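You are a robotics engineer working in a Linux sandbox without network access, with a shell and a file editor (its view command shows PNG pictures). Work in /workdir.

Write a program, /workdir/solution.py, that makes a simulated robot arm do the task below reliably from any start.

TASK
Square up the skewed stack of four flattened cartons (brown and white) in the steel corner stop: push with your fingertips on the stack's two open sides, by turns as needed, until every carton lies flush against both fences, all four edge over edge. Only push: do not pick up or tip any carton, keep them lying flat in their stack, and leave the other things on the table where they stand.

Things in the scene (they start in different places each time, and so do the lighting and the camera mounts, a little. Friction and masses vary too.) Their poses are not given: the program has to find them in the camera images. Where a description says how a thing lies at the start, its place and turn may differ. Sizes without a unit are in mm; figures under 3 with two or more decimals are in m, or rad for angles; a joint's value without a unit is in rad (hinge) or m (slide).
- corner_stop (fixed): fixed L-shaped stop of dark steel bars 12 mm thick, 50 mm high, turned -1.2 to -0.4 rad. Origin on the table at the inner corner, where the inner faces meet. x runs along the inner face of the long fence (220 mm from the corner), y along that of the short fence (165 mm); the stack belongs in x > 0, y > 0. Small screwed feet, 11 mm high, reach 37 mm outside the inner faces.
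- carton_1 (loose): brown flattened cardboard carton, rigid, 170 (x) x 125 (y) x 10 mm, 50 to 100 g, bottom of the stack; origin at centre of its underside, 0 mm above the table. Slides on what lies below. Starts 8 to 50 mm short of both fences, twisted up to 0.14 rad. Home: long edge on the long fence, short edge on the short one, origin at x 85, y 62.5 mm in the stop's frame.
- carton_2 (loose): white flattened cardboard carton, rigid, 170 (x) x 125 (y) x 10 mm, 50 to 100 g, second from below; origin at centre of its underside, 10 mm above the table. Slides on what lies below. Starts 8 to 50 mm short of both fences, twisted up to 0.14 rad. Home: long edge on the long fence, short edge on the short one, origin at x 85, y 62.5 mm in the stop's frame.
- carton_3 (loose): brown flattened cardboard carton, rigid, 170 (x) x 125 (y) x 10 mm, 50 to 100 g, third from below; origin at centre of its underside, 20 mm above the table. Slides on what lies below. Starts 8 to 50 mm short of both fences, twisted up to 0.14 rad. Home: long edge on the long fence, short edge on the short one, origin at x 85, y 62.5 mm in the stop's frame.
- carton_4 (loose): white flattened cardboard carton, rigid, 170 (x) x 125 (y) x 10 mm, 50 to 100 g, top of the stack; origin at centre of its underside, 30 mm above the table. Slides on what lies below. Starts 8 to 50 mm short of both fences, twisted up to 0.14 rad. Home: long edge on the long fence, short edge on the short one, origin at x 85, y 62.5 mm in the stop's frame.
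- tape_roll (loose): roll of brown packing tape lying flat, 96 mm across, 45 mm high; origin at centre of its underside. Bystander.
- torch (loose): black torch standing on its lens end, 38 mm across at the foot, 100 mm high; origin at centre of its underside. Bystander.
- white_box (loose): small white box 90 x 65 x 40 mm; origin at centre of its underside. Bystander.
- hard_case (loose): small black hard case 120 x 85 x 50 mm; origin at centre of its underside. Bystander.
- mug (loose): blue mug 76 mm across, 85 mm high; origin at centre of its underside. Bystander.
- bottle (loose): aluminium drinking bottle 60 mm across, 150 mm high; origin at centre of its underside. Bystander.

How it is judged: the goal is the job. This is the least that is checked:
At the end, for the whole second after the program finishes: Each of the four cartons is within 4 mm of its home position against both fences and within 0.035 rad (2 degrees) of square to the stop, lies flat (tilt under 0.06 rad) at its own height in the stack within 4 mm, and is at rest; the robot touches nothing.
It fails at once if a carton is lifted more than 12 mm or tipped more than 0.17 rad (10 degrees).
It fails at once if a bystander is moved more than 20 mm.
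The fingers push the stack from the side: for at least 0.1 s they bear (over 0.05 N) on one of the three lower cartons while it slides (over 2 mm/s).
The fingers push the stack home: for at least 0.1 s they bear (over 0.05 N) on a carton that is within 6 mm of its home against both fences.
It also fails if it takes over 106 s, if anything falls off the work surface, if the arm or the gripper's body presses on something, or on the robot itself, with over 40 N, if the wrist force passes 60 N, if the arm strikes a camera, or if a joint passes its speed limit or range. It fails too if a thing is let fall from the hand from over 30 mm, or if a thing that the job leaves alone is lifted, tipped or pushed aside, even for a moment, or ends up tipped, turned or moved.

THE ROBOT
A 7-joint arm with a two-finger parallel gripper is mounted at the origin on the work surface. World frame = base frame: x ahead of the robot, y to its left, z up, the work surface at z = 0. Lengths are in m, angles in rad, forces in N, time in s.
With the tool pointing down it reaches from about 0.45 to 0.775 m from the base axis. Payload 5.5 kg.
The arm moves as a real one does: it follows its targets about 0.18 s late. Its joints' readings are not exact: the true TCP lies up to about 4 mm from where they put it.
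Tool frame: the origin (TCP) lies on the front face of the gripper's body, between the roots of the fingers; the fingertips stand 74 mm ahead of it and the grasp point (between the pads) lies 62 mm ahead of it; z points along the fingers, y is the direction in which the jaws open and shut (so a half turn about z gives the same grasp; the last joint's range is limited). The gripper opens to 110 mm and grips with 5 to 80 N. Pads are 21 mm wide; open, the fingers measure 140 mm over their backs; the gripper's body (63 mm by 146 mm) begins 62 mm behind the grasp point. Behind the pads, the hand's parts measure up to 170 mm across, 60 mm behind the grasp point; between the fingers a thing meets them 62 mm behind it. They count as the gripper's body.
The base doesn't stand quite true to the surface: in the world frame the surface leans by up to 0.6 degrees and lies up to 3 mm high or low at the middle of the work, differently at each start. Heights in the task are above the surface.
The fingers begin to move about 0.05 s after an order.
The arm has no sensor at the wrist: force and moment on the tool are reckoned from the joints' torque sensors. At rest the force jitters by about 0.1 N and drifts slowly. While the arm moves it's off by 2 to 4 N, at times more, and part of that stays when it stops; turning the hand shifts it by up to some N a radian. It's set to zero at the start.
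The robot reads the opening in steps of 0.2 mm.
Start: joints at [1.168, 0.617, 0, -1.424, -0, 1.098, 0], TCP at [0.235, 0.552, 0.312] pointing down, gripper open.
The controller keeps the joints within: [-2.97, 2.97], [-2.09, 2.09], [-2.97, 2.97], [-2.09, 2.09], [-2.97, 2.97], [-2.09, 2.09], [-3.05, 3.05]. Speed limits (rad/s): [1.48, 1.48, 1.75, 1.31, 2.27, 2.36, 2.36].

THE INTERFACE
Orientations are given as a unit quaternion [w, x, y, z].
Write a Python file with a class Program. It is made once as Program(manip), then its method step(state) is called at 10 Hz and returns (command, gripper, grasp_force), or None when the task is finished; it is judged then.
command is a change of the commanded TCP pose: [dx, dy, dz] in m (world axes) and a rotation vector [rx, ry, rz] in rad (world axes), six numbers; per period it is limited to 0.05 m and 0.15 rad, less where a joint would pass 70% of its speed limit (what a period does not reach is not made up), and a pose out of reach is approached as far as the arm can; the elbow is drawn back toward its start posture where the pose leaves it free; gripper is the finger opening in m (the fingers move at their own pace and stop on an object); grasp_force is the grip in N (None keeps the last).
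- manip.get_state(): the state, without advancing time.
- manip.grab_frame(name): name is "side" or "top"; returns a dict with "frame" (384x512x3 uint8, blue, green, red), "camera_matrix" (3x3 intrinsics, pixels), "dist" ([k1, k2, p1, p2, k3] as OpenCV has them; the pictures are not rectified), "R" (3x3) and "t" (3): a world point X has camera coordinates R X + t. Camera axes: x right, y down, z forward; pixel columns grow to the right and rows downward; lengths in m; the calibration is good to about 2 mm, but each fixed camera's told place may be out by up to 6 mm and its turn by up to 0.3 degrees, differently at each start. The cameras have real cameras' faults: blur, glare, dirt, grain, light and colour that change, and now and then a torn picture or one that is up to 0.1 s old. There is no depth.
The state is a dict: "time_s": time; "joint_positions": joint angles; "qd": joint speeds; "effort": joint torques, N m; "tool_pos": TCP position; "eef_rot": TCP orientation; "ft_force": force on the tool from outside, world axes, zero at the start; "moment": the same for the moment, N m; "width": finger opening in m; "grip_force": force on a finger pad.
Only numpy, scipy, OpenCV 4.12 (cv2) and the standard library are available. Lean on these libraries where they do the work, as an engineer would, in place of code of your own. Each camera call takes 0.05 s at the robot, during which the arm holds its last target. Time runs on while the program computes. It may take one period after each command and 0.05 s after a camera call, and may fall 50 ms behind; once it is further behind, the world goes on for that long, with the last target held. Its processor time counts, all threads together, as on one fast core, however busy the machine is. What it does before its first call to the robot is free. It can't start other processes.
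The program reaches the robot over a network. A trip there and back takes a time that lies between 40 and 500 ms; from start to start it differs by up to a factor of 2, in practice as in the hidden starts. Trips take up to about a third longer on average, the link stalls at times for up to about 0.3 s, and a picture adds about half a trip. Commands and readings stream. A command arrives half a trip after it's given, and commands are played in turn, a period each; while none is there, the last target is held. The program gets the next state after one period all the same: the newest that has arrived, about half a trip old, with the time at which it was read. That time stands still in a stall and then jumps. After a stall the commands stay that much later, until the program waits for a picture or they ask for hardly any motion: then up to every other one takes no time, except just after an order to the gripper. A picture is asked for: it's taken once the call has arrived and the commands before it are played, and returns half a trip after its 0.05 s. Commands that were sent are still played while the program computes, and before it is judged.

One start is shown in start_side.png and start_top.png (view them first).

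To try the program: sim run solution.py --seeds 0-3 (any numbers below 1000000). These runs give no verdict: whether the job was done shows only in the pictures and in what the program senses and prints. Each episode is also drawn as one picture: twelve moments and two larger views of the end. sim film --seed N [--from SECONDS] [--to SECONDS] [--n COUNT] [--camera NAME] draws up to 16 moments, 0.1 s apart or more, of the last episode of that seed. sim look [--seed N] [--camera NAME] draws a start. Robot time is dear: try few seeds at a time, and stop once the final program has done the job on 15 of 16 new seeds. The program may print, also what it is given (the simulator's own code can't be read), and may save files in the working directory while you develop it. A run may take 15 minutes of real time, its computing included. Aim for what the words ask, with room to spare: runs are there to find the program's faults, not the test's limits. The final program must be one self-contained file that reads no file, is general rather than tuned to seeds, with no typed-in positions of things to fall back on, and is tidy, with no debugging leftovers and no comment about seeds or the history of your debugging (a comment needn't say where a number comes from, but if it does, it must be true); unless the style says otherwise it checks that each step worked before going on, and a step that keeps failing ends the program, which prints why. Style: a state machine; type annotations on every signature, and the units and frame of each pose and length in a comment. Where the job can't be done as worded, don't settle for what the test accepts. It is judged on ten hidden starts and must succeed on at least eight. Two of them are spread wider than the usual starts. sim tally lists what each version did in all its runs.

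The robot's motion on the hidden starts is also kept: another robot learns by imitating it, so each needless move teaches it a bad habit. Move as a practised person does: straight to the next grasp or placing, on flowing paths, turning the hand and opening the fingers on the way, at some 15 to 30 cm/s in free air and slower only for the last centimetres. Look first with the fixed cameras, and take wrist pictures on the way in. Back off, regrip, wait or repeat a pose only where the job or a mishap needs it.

View /workdir/start_side.png

View /workdir/start_top.png

```bash
cd /workdir; ls -la; sim --help; sim run --help; sim look --help; sim film --help; nproc; python3 -c "import cv2,scipy,numpy;print(cv2.__version__,scipy.__version__,numpy.__version__)"
```

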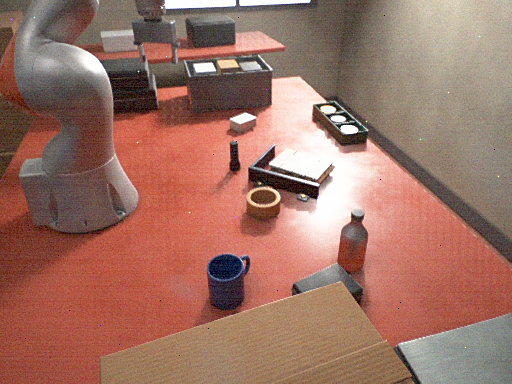

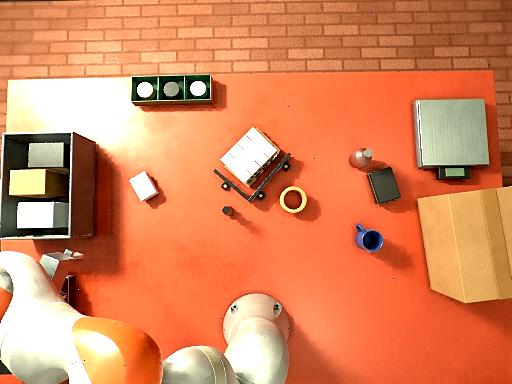

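```text
total 672
drwxr-xr-x  3 agent agent   4096 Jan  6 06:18 .
drwxr-xr-x 23 root  root    4096 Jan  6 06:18 ..
drwxr-xr-x  2 agent agent   4096 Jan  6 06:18 pics
-rw-r--r--  1 agent agent 392521 Jan  1  1970 start_side.png
-rw-r--r--  1 agent agent 280457 Jan  1  1970 start_top.png
usage: sim [-h] {run,look,film,tally} ...

positional arguments:
  {run,look,film,tally}

options:
  -h, --help            show this help message and exit
usage: sim run [-h] [--seeds SEEDS] [--film] program

positional arguments:
  program

options:
  -h, --help     show this help message and exit
  --seeds SEEDS
  --film
usage: sim look [-h] [--seed SEED] [--camera CAMERA]

options:
  -h, --help       show this help message and exit
  --seed SEED
  --camera CAMERA
usage: sim film [-h] [--seed SEED] [--from START] [--to STOP] [--n N]
                [--camera CAMERA]

options:
  -h, --help       show this help message and exit
  --seed SEED
  --from START
  --to STOP
  --n N
  --camera CAMERA
4
4.12.0 1.16.1 2.3.5
```

```bash
cd /workdir; mkdir -p data; cat > grab.py <<'E'
import numpy as np, pickle, time, os
class Program:
    def __init__(s, m):
        s.m=m
        st=m.get_state()
        d={'state':st,'top':[], 'side':[]}
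        for n in ['top','side','top','side','top','top']:
            d[n].append(m.grab_frame(n))
            print(m.get_state()['time_s'])
        k=len(os.listdir('data'))
        pickle.dump(d,open('data/%02d_%d.pkl'%(k,int(abs(d['top'][0]['t'][0])*1e6)),'wb'))
        print(k,st)
        for n in ['top','side']:
            f=d[n][0]; print(n,{a:f[a] for a in f if a!='frame'}, -f['R'].T@f['t'])
    def step(s,st): return None
E
sim look --seed 1 --camera top; sim look --seed 2; ls pics; sim run grab.py --seeds 0-1; ls data pics; sim tally
```

```text
picture: /workdir/pics/look_1.png
picture: /workdir/pics/look_2.png
look_1.png
look_2.png
seed 0: ran (2.97 s)
  peaks (forces smoothed over 0.04 s; joint_speed as a share of its limit): {'wrist_N': 0.05, 'joint_speed': 0.0}
  printed:
    0.1917
    0.5167
    0.7667
    1.0167
    1.3167
    1.5833
    1 {'time_s': 0.0, 'joint_positions': array([ 1.16799541e+00,  6.17297585e-01,  8.77172773e-06, -1.42439772e+00,
           -4.21038099e-09,  1.09828871e+00,  8.79955327e-06]), 'qd': array([-0.00181769, -0.00073494, -0.0014567 ,  0.00027038,  0.00068532,
            0.00370551,  0.00033071]), 'effort': array([-1.58549704e-01, -6.02179092e+01, -5.03934682e-01,  2.46090003e+01,
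           -6.43554477e-01,  3.29364377e-02,  8.75307402e-03]), 'tool_pos': array([0.23515909, 0.5519003 , 0.31151242]), 'eef_rot': array([ 6.69610856e-04, -5.51362615e-01,  8.34265318e-01,  4.45592393e-04]), 'ft_force': array([0., 0., 0.]), 'moment': array([-0.00193227, -0.00124986, -0.00290644]), 'grip_force': 0.0, 'width': 0.110572}
    top {'camera_matrix': array([[345.12      ,   0.        , 263.21733333],
           [  0.        , 344.74666667, 191.98      ],
           [  0.        ,   0.        ,   1.        ]]), 'dist': array([-5.457e-02,  6.415e-02,  2.800e-04, -1.000e-05, -2.073e-02]), 'R': array([[-0.00735255, -0.99996593, -0.00375196],
           [-0.99705291,  0.00761756, -0.07633779],
           [ 0.07636377,  0.00317963, -0.99707495]]), 't': array([-0.03597944,  0.49453235,  1.26090577])} [ 0.39652286 -0.04375455  1.29483408]
    side {'camera_matrix': array([[379.44,   0.  , 260.86],
           [  0.  , 379.44, 169.58],
           [  0.  ,   0.  ,   1.  ]]), 'dist': array([ 0.16, -0.22,  0.  ,  0.  ,  0.  ]), 'R': array([[ 0.96673414, -0.25571376,  0.00596429],
           [-0.12552742, -0.49461911, -0.85999698],
           [ 0.22286311,  0.83063976, -0.51026427]]), 't': array([-0.48753561,  0.08796297,  1.08960647])} [ 0.239526   -0.98623185  0.63454294]
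seed 1: ran (2.95 s)
  peaks (forces smoothed over 0.04 s; joint_speed as a share of its limit): {'wrist_N': 0.03, 'joint_speed': 0.0}
  printed:
    0.1833
    0.475
    0.7667
    1.0167
    1.275
    1.5833
    0 {'time_s': 0.0, 'joint_positions': array([ 1.16800099e+00,  6.17302715e-01,  1.10130883e-06, -1.42440346e+00,
            1.56185161e-06,  1.09830364e+00, -2.44913497e-06]), 'qd': array([-1.50520554e-03, -1.59416598e-05,  2.02256279e-03,  1.69361975e-03,
            1.08722031e-03,  1.70225102e-03,  9.22730887e-04]), 'effort': array([-4.64996294e-01, -5.99076063e+01, -6.43361386e-01,  2.47604140e+01,
           -6.52968640e-01,  6.67436060e-03,  8.59892255e-03]), 'tool_pos': array([0.23515719, 0.551895  , 0.31150729]), 'eef_rot': array([ 6.59695724e-04, -5.51366734e-01,  8.34262608e-01,  4.37208862e-04]), 'ft_force': array([0., 0., 0.]), 'moment': array([ 0.0028681 , -0.00656209,  0.00194146]), 'grip_force': 0.0, 'width': 0.110572}
    top {'camera_matrix': array([[345.12      ,   0.        , 263.21733333],
           [  0.        , 344.74666667, 191.98      ],
           [  0.        ,   0.        ,   1.        ]]), 'dist': array([-5.457e-02,  6.415e-02,  2.800e-04, -1.000e-05, -2.073e-02]), 'R': array([[-2.01521334e-02, -9.99794766e-01, -2.07772887e-03],
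           [-9.96813876e-01,  2.02523769e-02, -7.71488066e-02],
           [ 7.71750520e-02,  5.16395928e-04, -9.97017424e-01]]), 't': array([-0.01466661,  0.49031546,  1.27998612])} [ 0.3896747  -0.02525463  1.31396524]
    side {'camera_matrix': array([[379.44,   0.  , 260.86],
           [  0.  , 379.44, 169.58],
           [  0.  ,   0.  ,   1.  ]]), 'dist': array([ 0.16, -0.22,  0.  ,  0.  ,  0.  ]), 'R': array([[ 0.96146173, -0.27311403, -0.03162384],
           [-0.17037949, -0.50158984, -0.84816181],
           [ 0.21578269,  0.82086318, -0.52879247]]), 't': array([-0.47866561,  0.11076072,  1.08766569])} [ 0.24439059 -0.96799856  0.65395519]
2 run
data:
00_14666.pkl
01_35979.pkl

pics:
look_1.png
look_2.png
version 1, grab.py: 2 runs, on seeds 0-1; peak wrist force 0 N, highest fall 0 mm, largest shift of a thing to be left alone 0 mm
The program as it stands hasn't run.
```

```bash
cd /workdir; for s in $(seq 0 23); do sim look --seed $s >/dev/null; done; python3 -c "
import cv2
print(cv2.imread('pics/look_2.png').shape)"; ls pics
```

View /workdir/pics/look_2.png

```text
(384, 512, 3)
look_1.png
look_10.png
look_11.png
look_12.png
look_13.png
look_14.png
look_15.png
look_16.png
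look_17.png
look_18.png
look_19.png
look_2.png
look_20.png
look_21.png
look_22.png
look_23.png
look_24.png
look_25.png
look_26.png
look_3.png
look_4.png
look_5.png
look_6.png
look_7.png
look_8.png
look_9.png
```

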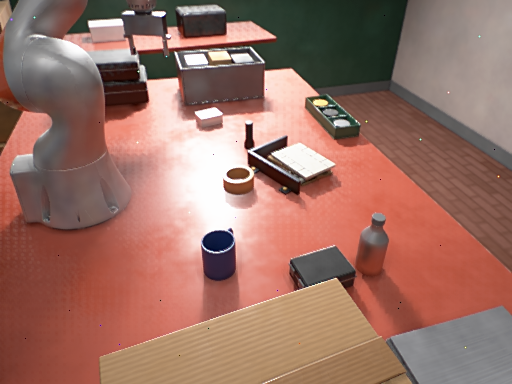

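```bash
cd /workdir; mkdir -p looks; for s in $(seq 0 23); do for c in top side; do p=$(sim look --seed $s --camera $c | awk '{print $2}'); mv $p looks/${c}_$s.png; done; done; rm pics/look*; python3 -c "
import cv2,numpy as np
ims=[cv2.resize(cv2.imread(f'looks/top_{s}.png')[70:260,160:350],None,fx=1.7,fy=1.7,interpolation=cv2.INTER_CUBIC) for s in range(24)]
cv2.imwrite('m.png',np.vstack([np.hstack(ims[i:i+6]) for i in range(0,24,6)]))
ims=[cv2.resize(cv2.imread(f'looks/side_{s}.png')[100:240,190:380],None,fx=1.7,fy=1.7,interpolation=cv2.INTER_CUBIC) for s in range(24)]
cv2.imwrite('m2.png',np.vstack([np.hstack(ims[i:i+6]) for i in range(0,24,6)]))
"
```

View /workdir/m.png

View /workdir/m2.png

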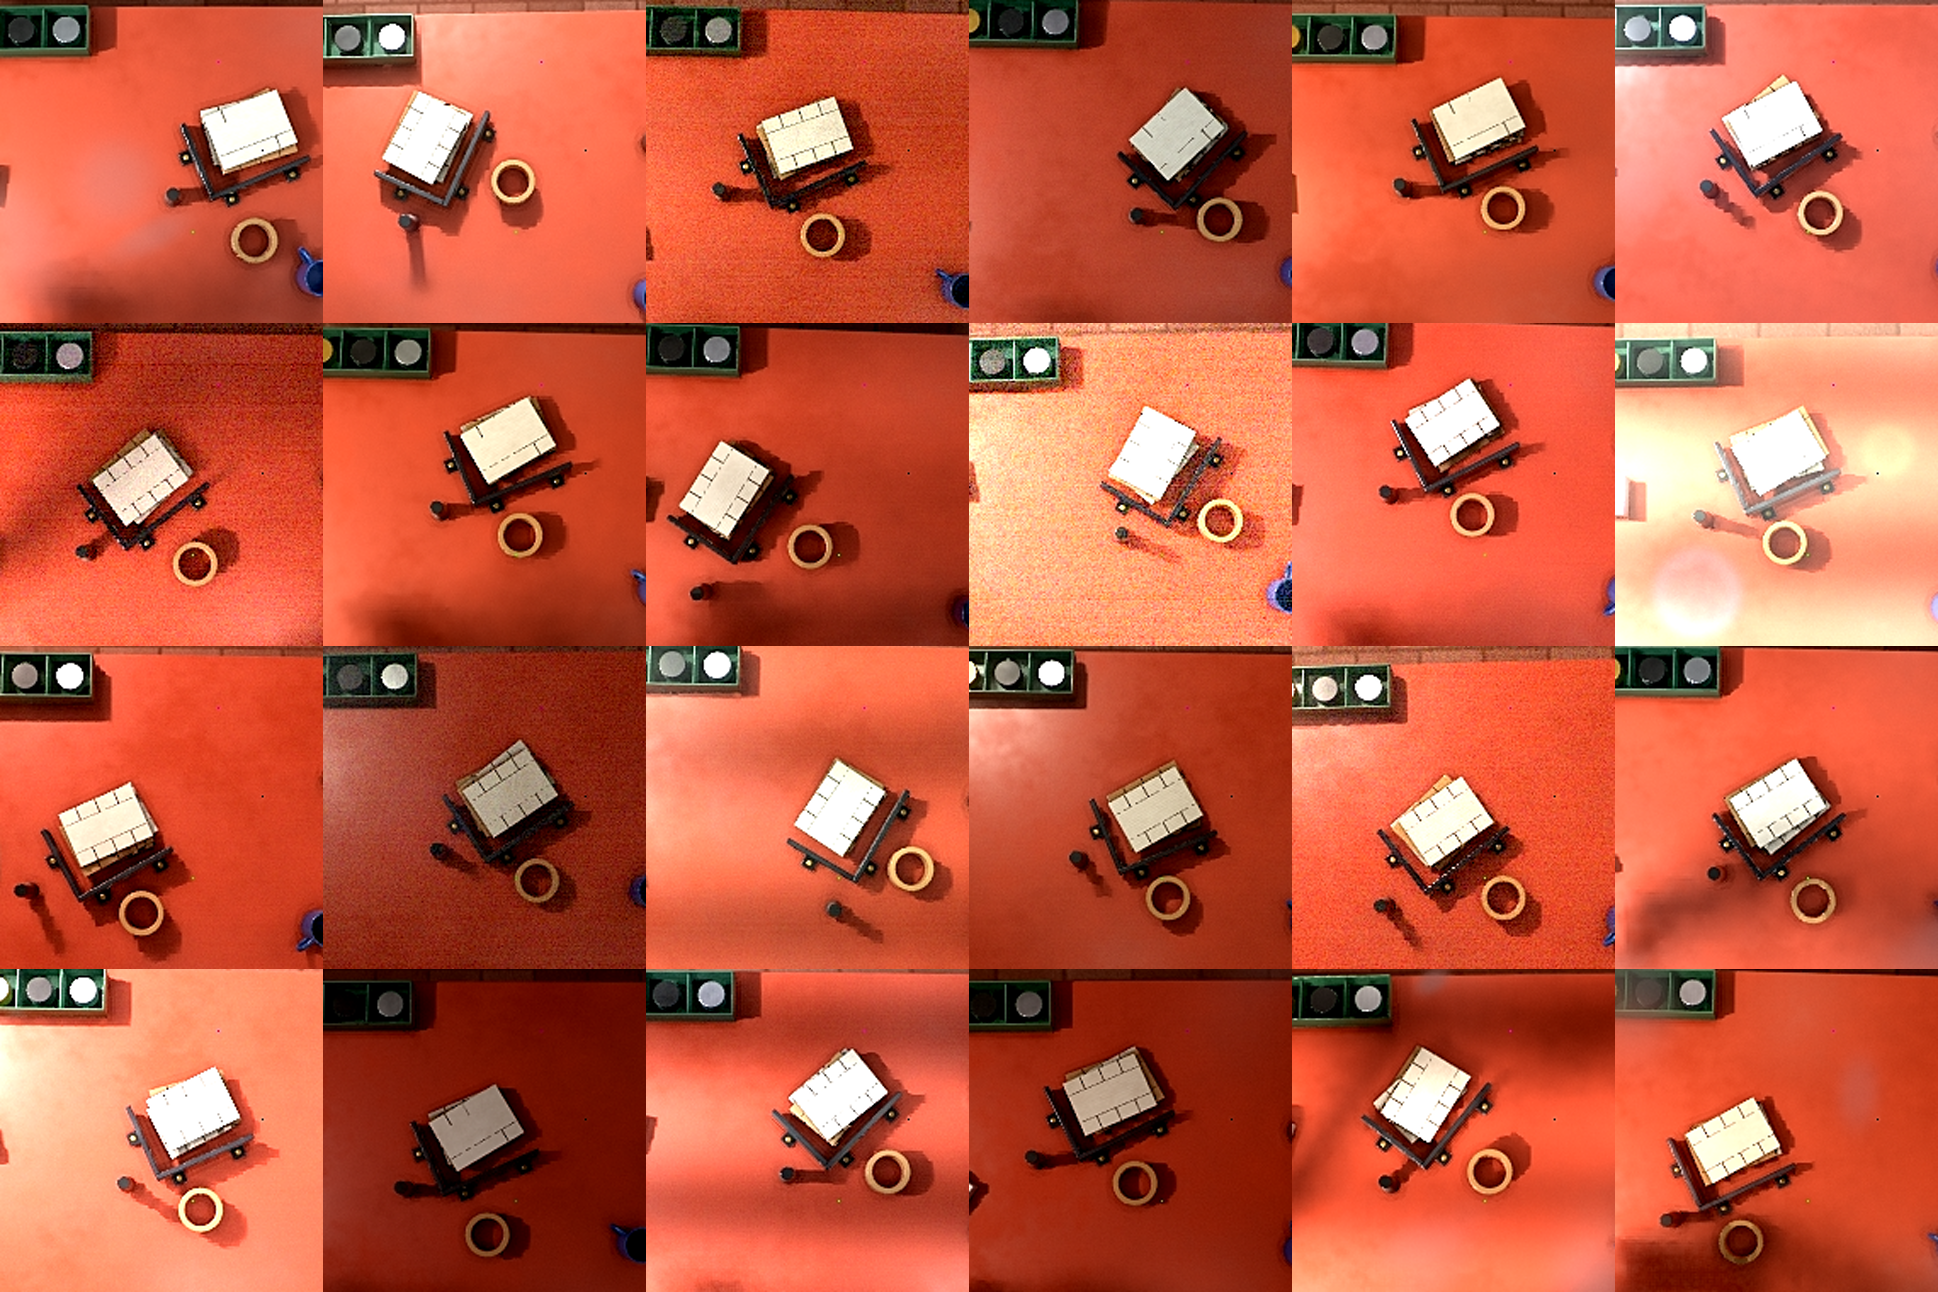

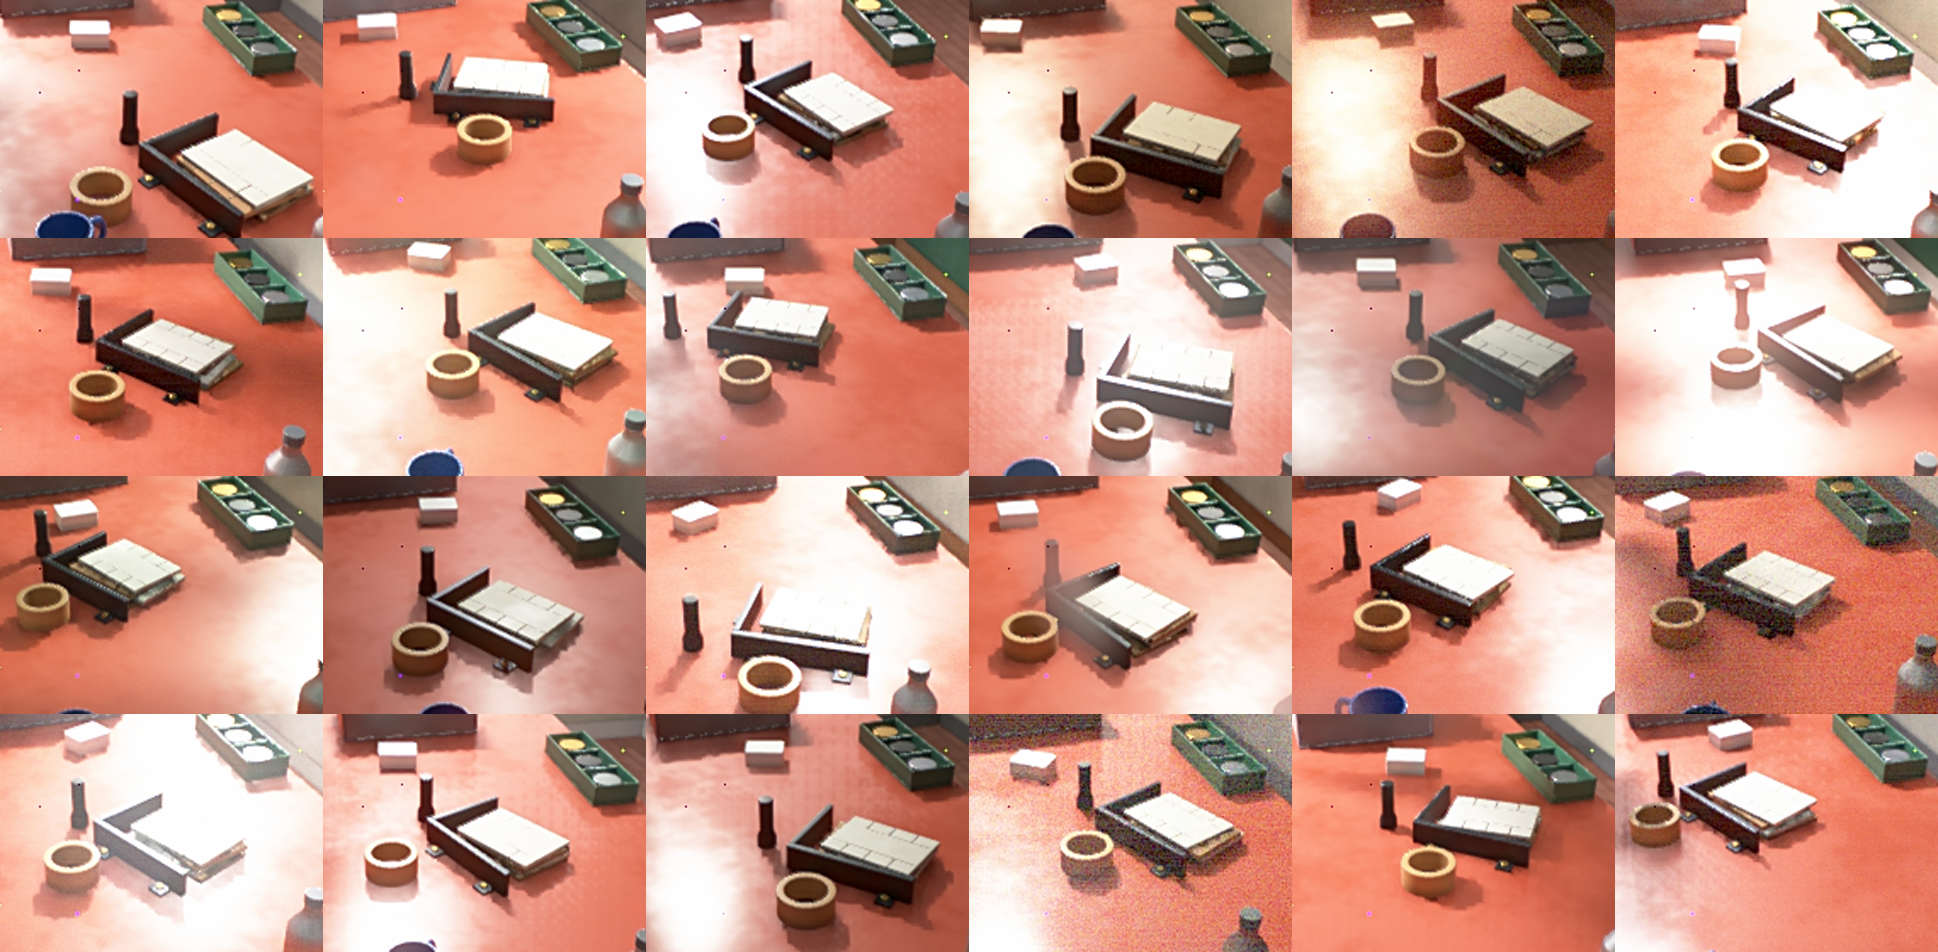

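```bash
cd /workdir; for s in $(seq 24 71); do for c in top; do p=$(sim look --seed $s --camera $c | awk '{print $2}'); mv $p looks/${c}_$s.png; done; done; sim look --camera foo; python3 -c "
import cv2,numpy as np
ims=[cv2.imread(f'looks/top_{s}.png')[60:260,150:420] for s in range(24,72)]
cv2.imwrite('m.png',np.vstack([np.hstack(ims[i:i+7]) for i in range(0,42,7)]))
ims=[cv2.resize(cv2.imread(f'looks/top_{s}.png')[100:220,190:330],None,fx=4,fy=4,interpolation=cv2.INTER_CUBIC) for s in (1,11,13,19,9,14)]
cv2.imwrite('m2.png',np.vstack([np.hstack(ims[i:i+3]) for i in range(0,6,3)]))
"
```

View /workdir/m.png

View /workdir/m2.png

```text
refused: cameras: side, top
```

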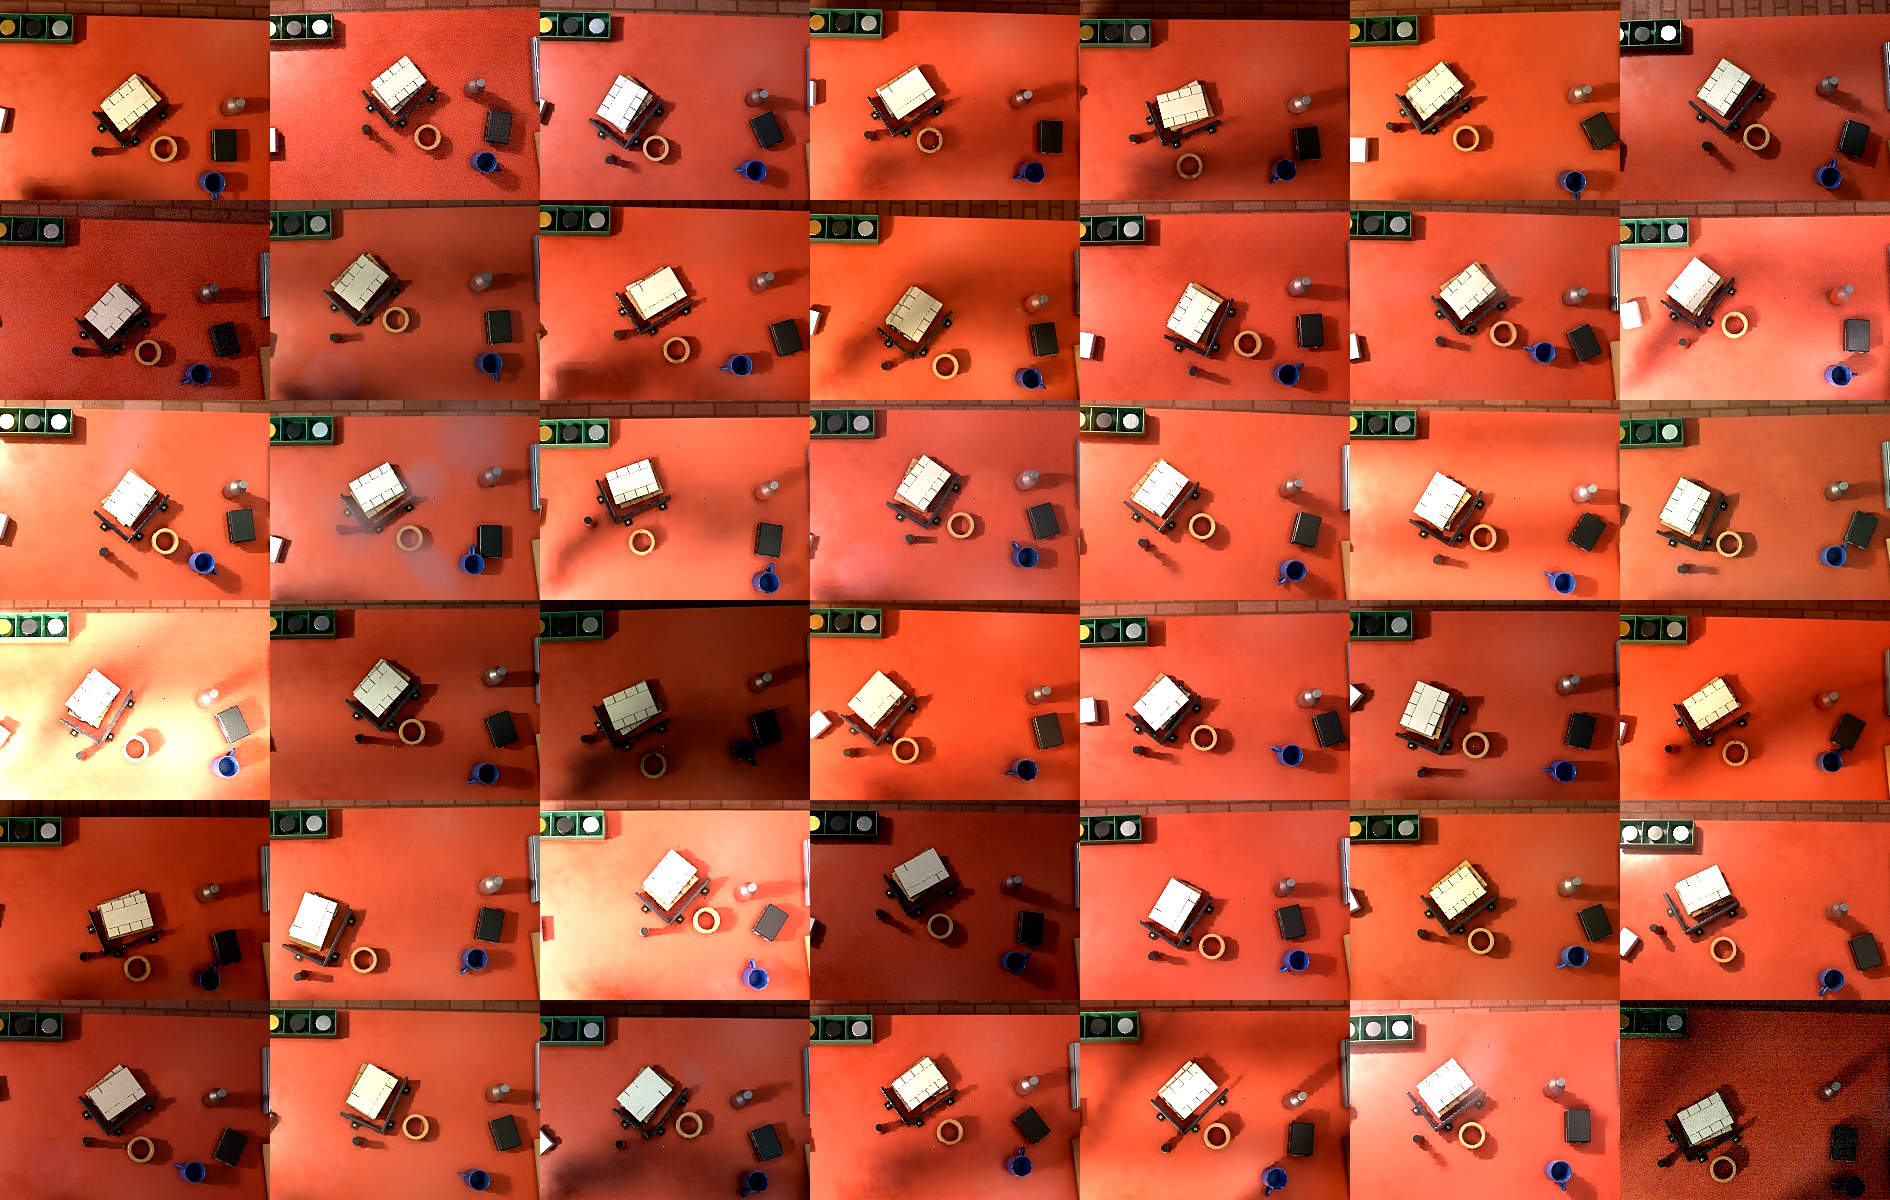

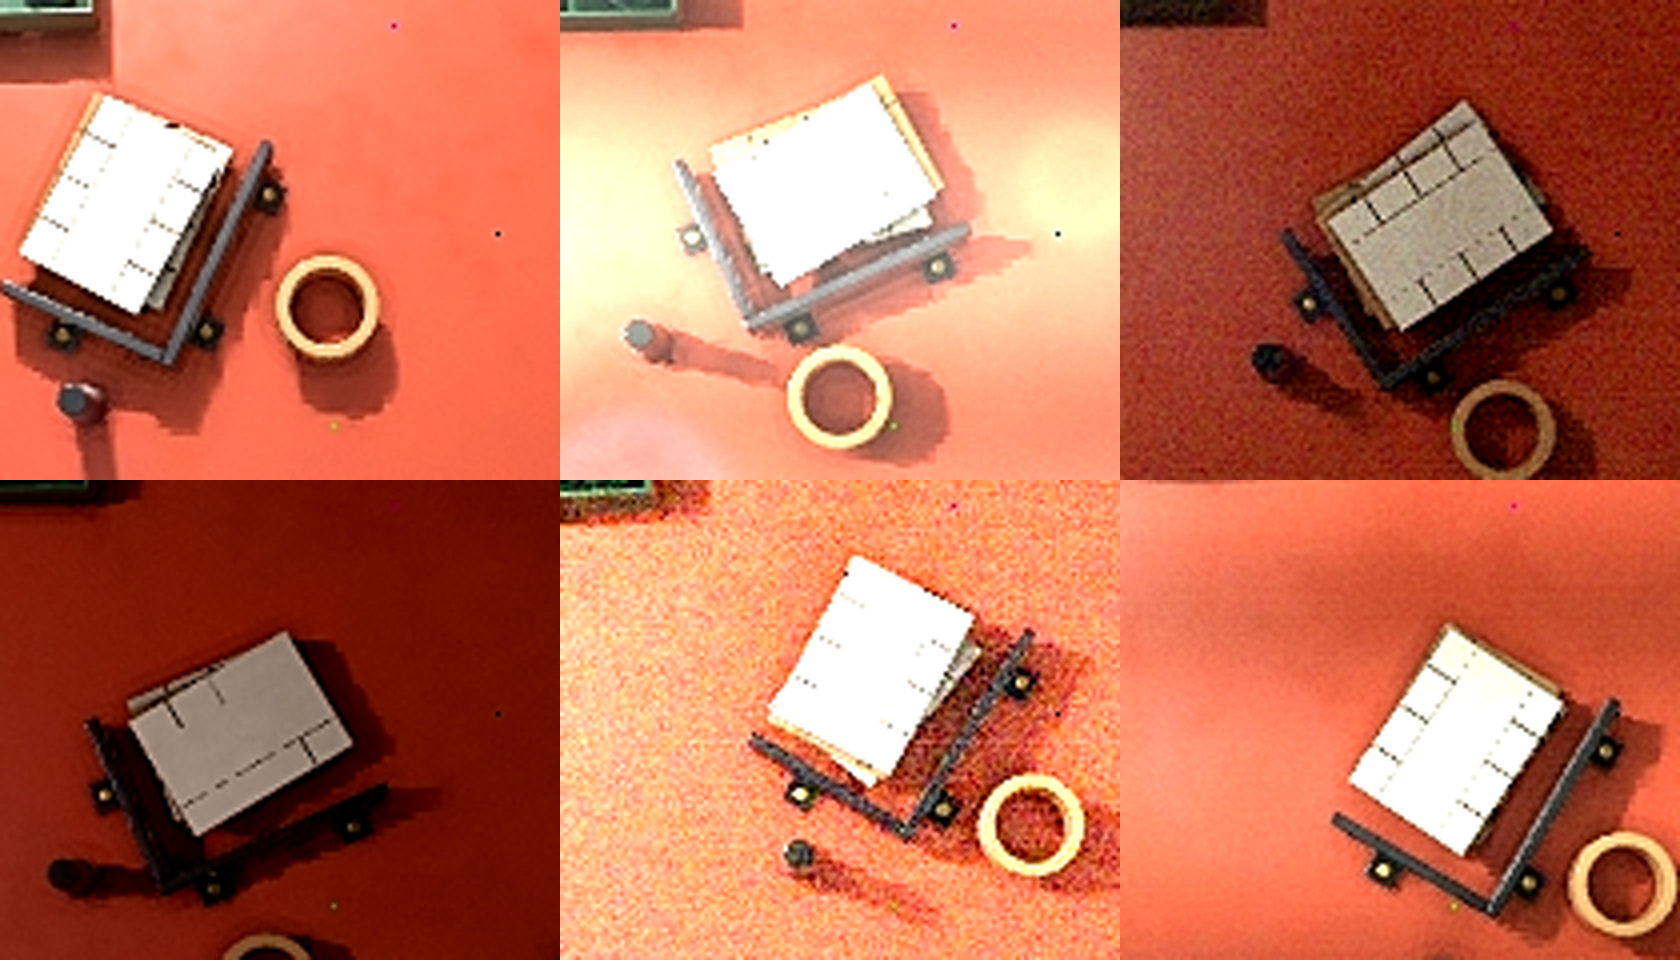

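```bash
cd /workdir; cat > vis.py <<'E'
import cv2, numpy as np
from scipy import ndimage, optimize
from dataclasses import dataclass
CARTON=np.array([.170,.125]); FENCE=np.array([.220,.165]); BAR=.012; FENCE_H=.05; STACK_H=.04
def rot2(a): return np.array([[np.cos(a),-np.sin(a)],[np.sin(a),np.cos(a)]])
@dataclass
class Pose2:
    origin: np.ndarray
    yaw: float
    def to_world(s,p): return s.origin+np.asarray(p)@rot2(s.yaw).T
    def to_local(s,p): return (np.asarray(p)-s.origin)@rot2(s.yaw)
def plan_view(shot, frame, low, high, z, cell):
    plane=np.zeros((3,3)); plane[:2,:2]=rot2(frame.yaw)*cell; plane[:,2]=[*frame.to_world(low),z]
    H=shot['R']@plane; H[:,2]+=shot['t']
    size=tuple(int(n) for n in np.round((np.array(high)-low)/cell)+1)
    mx,my=cv2.initUndistortRectifyMap(shot['camera_matrix'],shot['dist'],np.linalg.inv(H),np.eye(3),size,cv2.CV_32FC1)
    return cv2.remap(shot['frame'].astype(np.float32),mx,my,cv2.INTER_LINEAR,borderMode=cv2.BORDER_REPLICATE)
def steelness(v):
    b,g,r=cv2.split(v)
    red=(r-(g+b)/2)/(r+8)
    k=(25,25)
    def bg(a):
        small=cv2.resize(a,(24,24),interpolation=cv2.INTER_AREA)
        return np.median(small)
    grey=np.clip(1-red/bg(red),0,1)
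    dark=np.clip((1-r/bg(r))/0.35,0,1)
    return grey*dark
E
cat > t1.py <<'E'
from vis import *
import pickle,glob
d=pickle.load(open(sorted(glob.glob('data/*.pkl'))[0],'rb'))['top'][0]
out=[]
for s in [1,11,13,19,9,14,2,6,22,39,45,47,54,64,65,31,55,52]:
    sh=dict(d,frame=cv2.imread(f'looks/top_{s}.png'))
    v=plan_view(sh,Pose2(np.zeros(2),0),(.35,-.3),(.85,.3),.05,.003)
    out.append(np.hstack([v,np.dstack([steelness(v)*255]*3)]))
cv2.imwrite('m.png',np.vstack([np.hstack(out[i:i+6]) for i in range(0,18,6)]))
E
python3 t1.py
```

View /workdir/m.png

```text
[ WARN:0@2.400] global loadsave.cpp:1063 imwrite_ Unsupported depth image for selected encoder is fallbacked to CV_8U.
```

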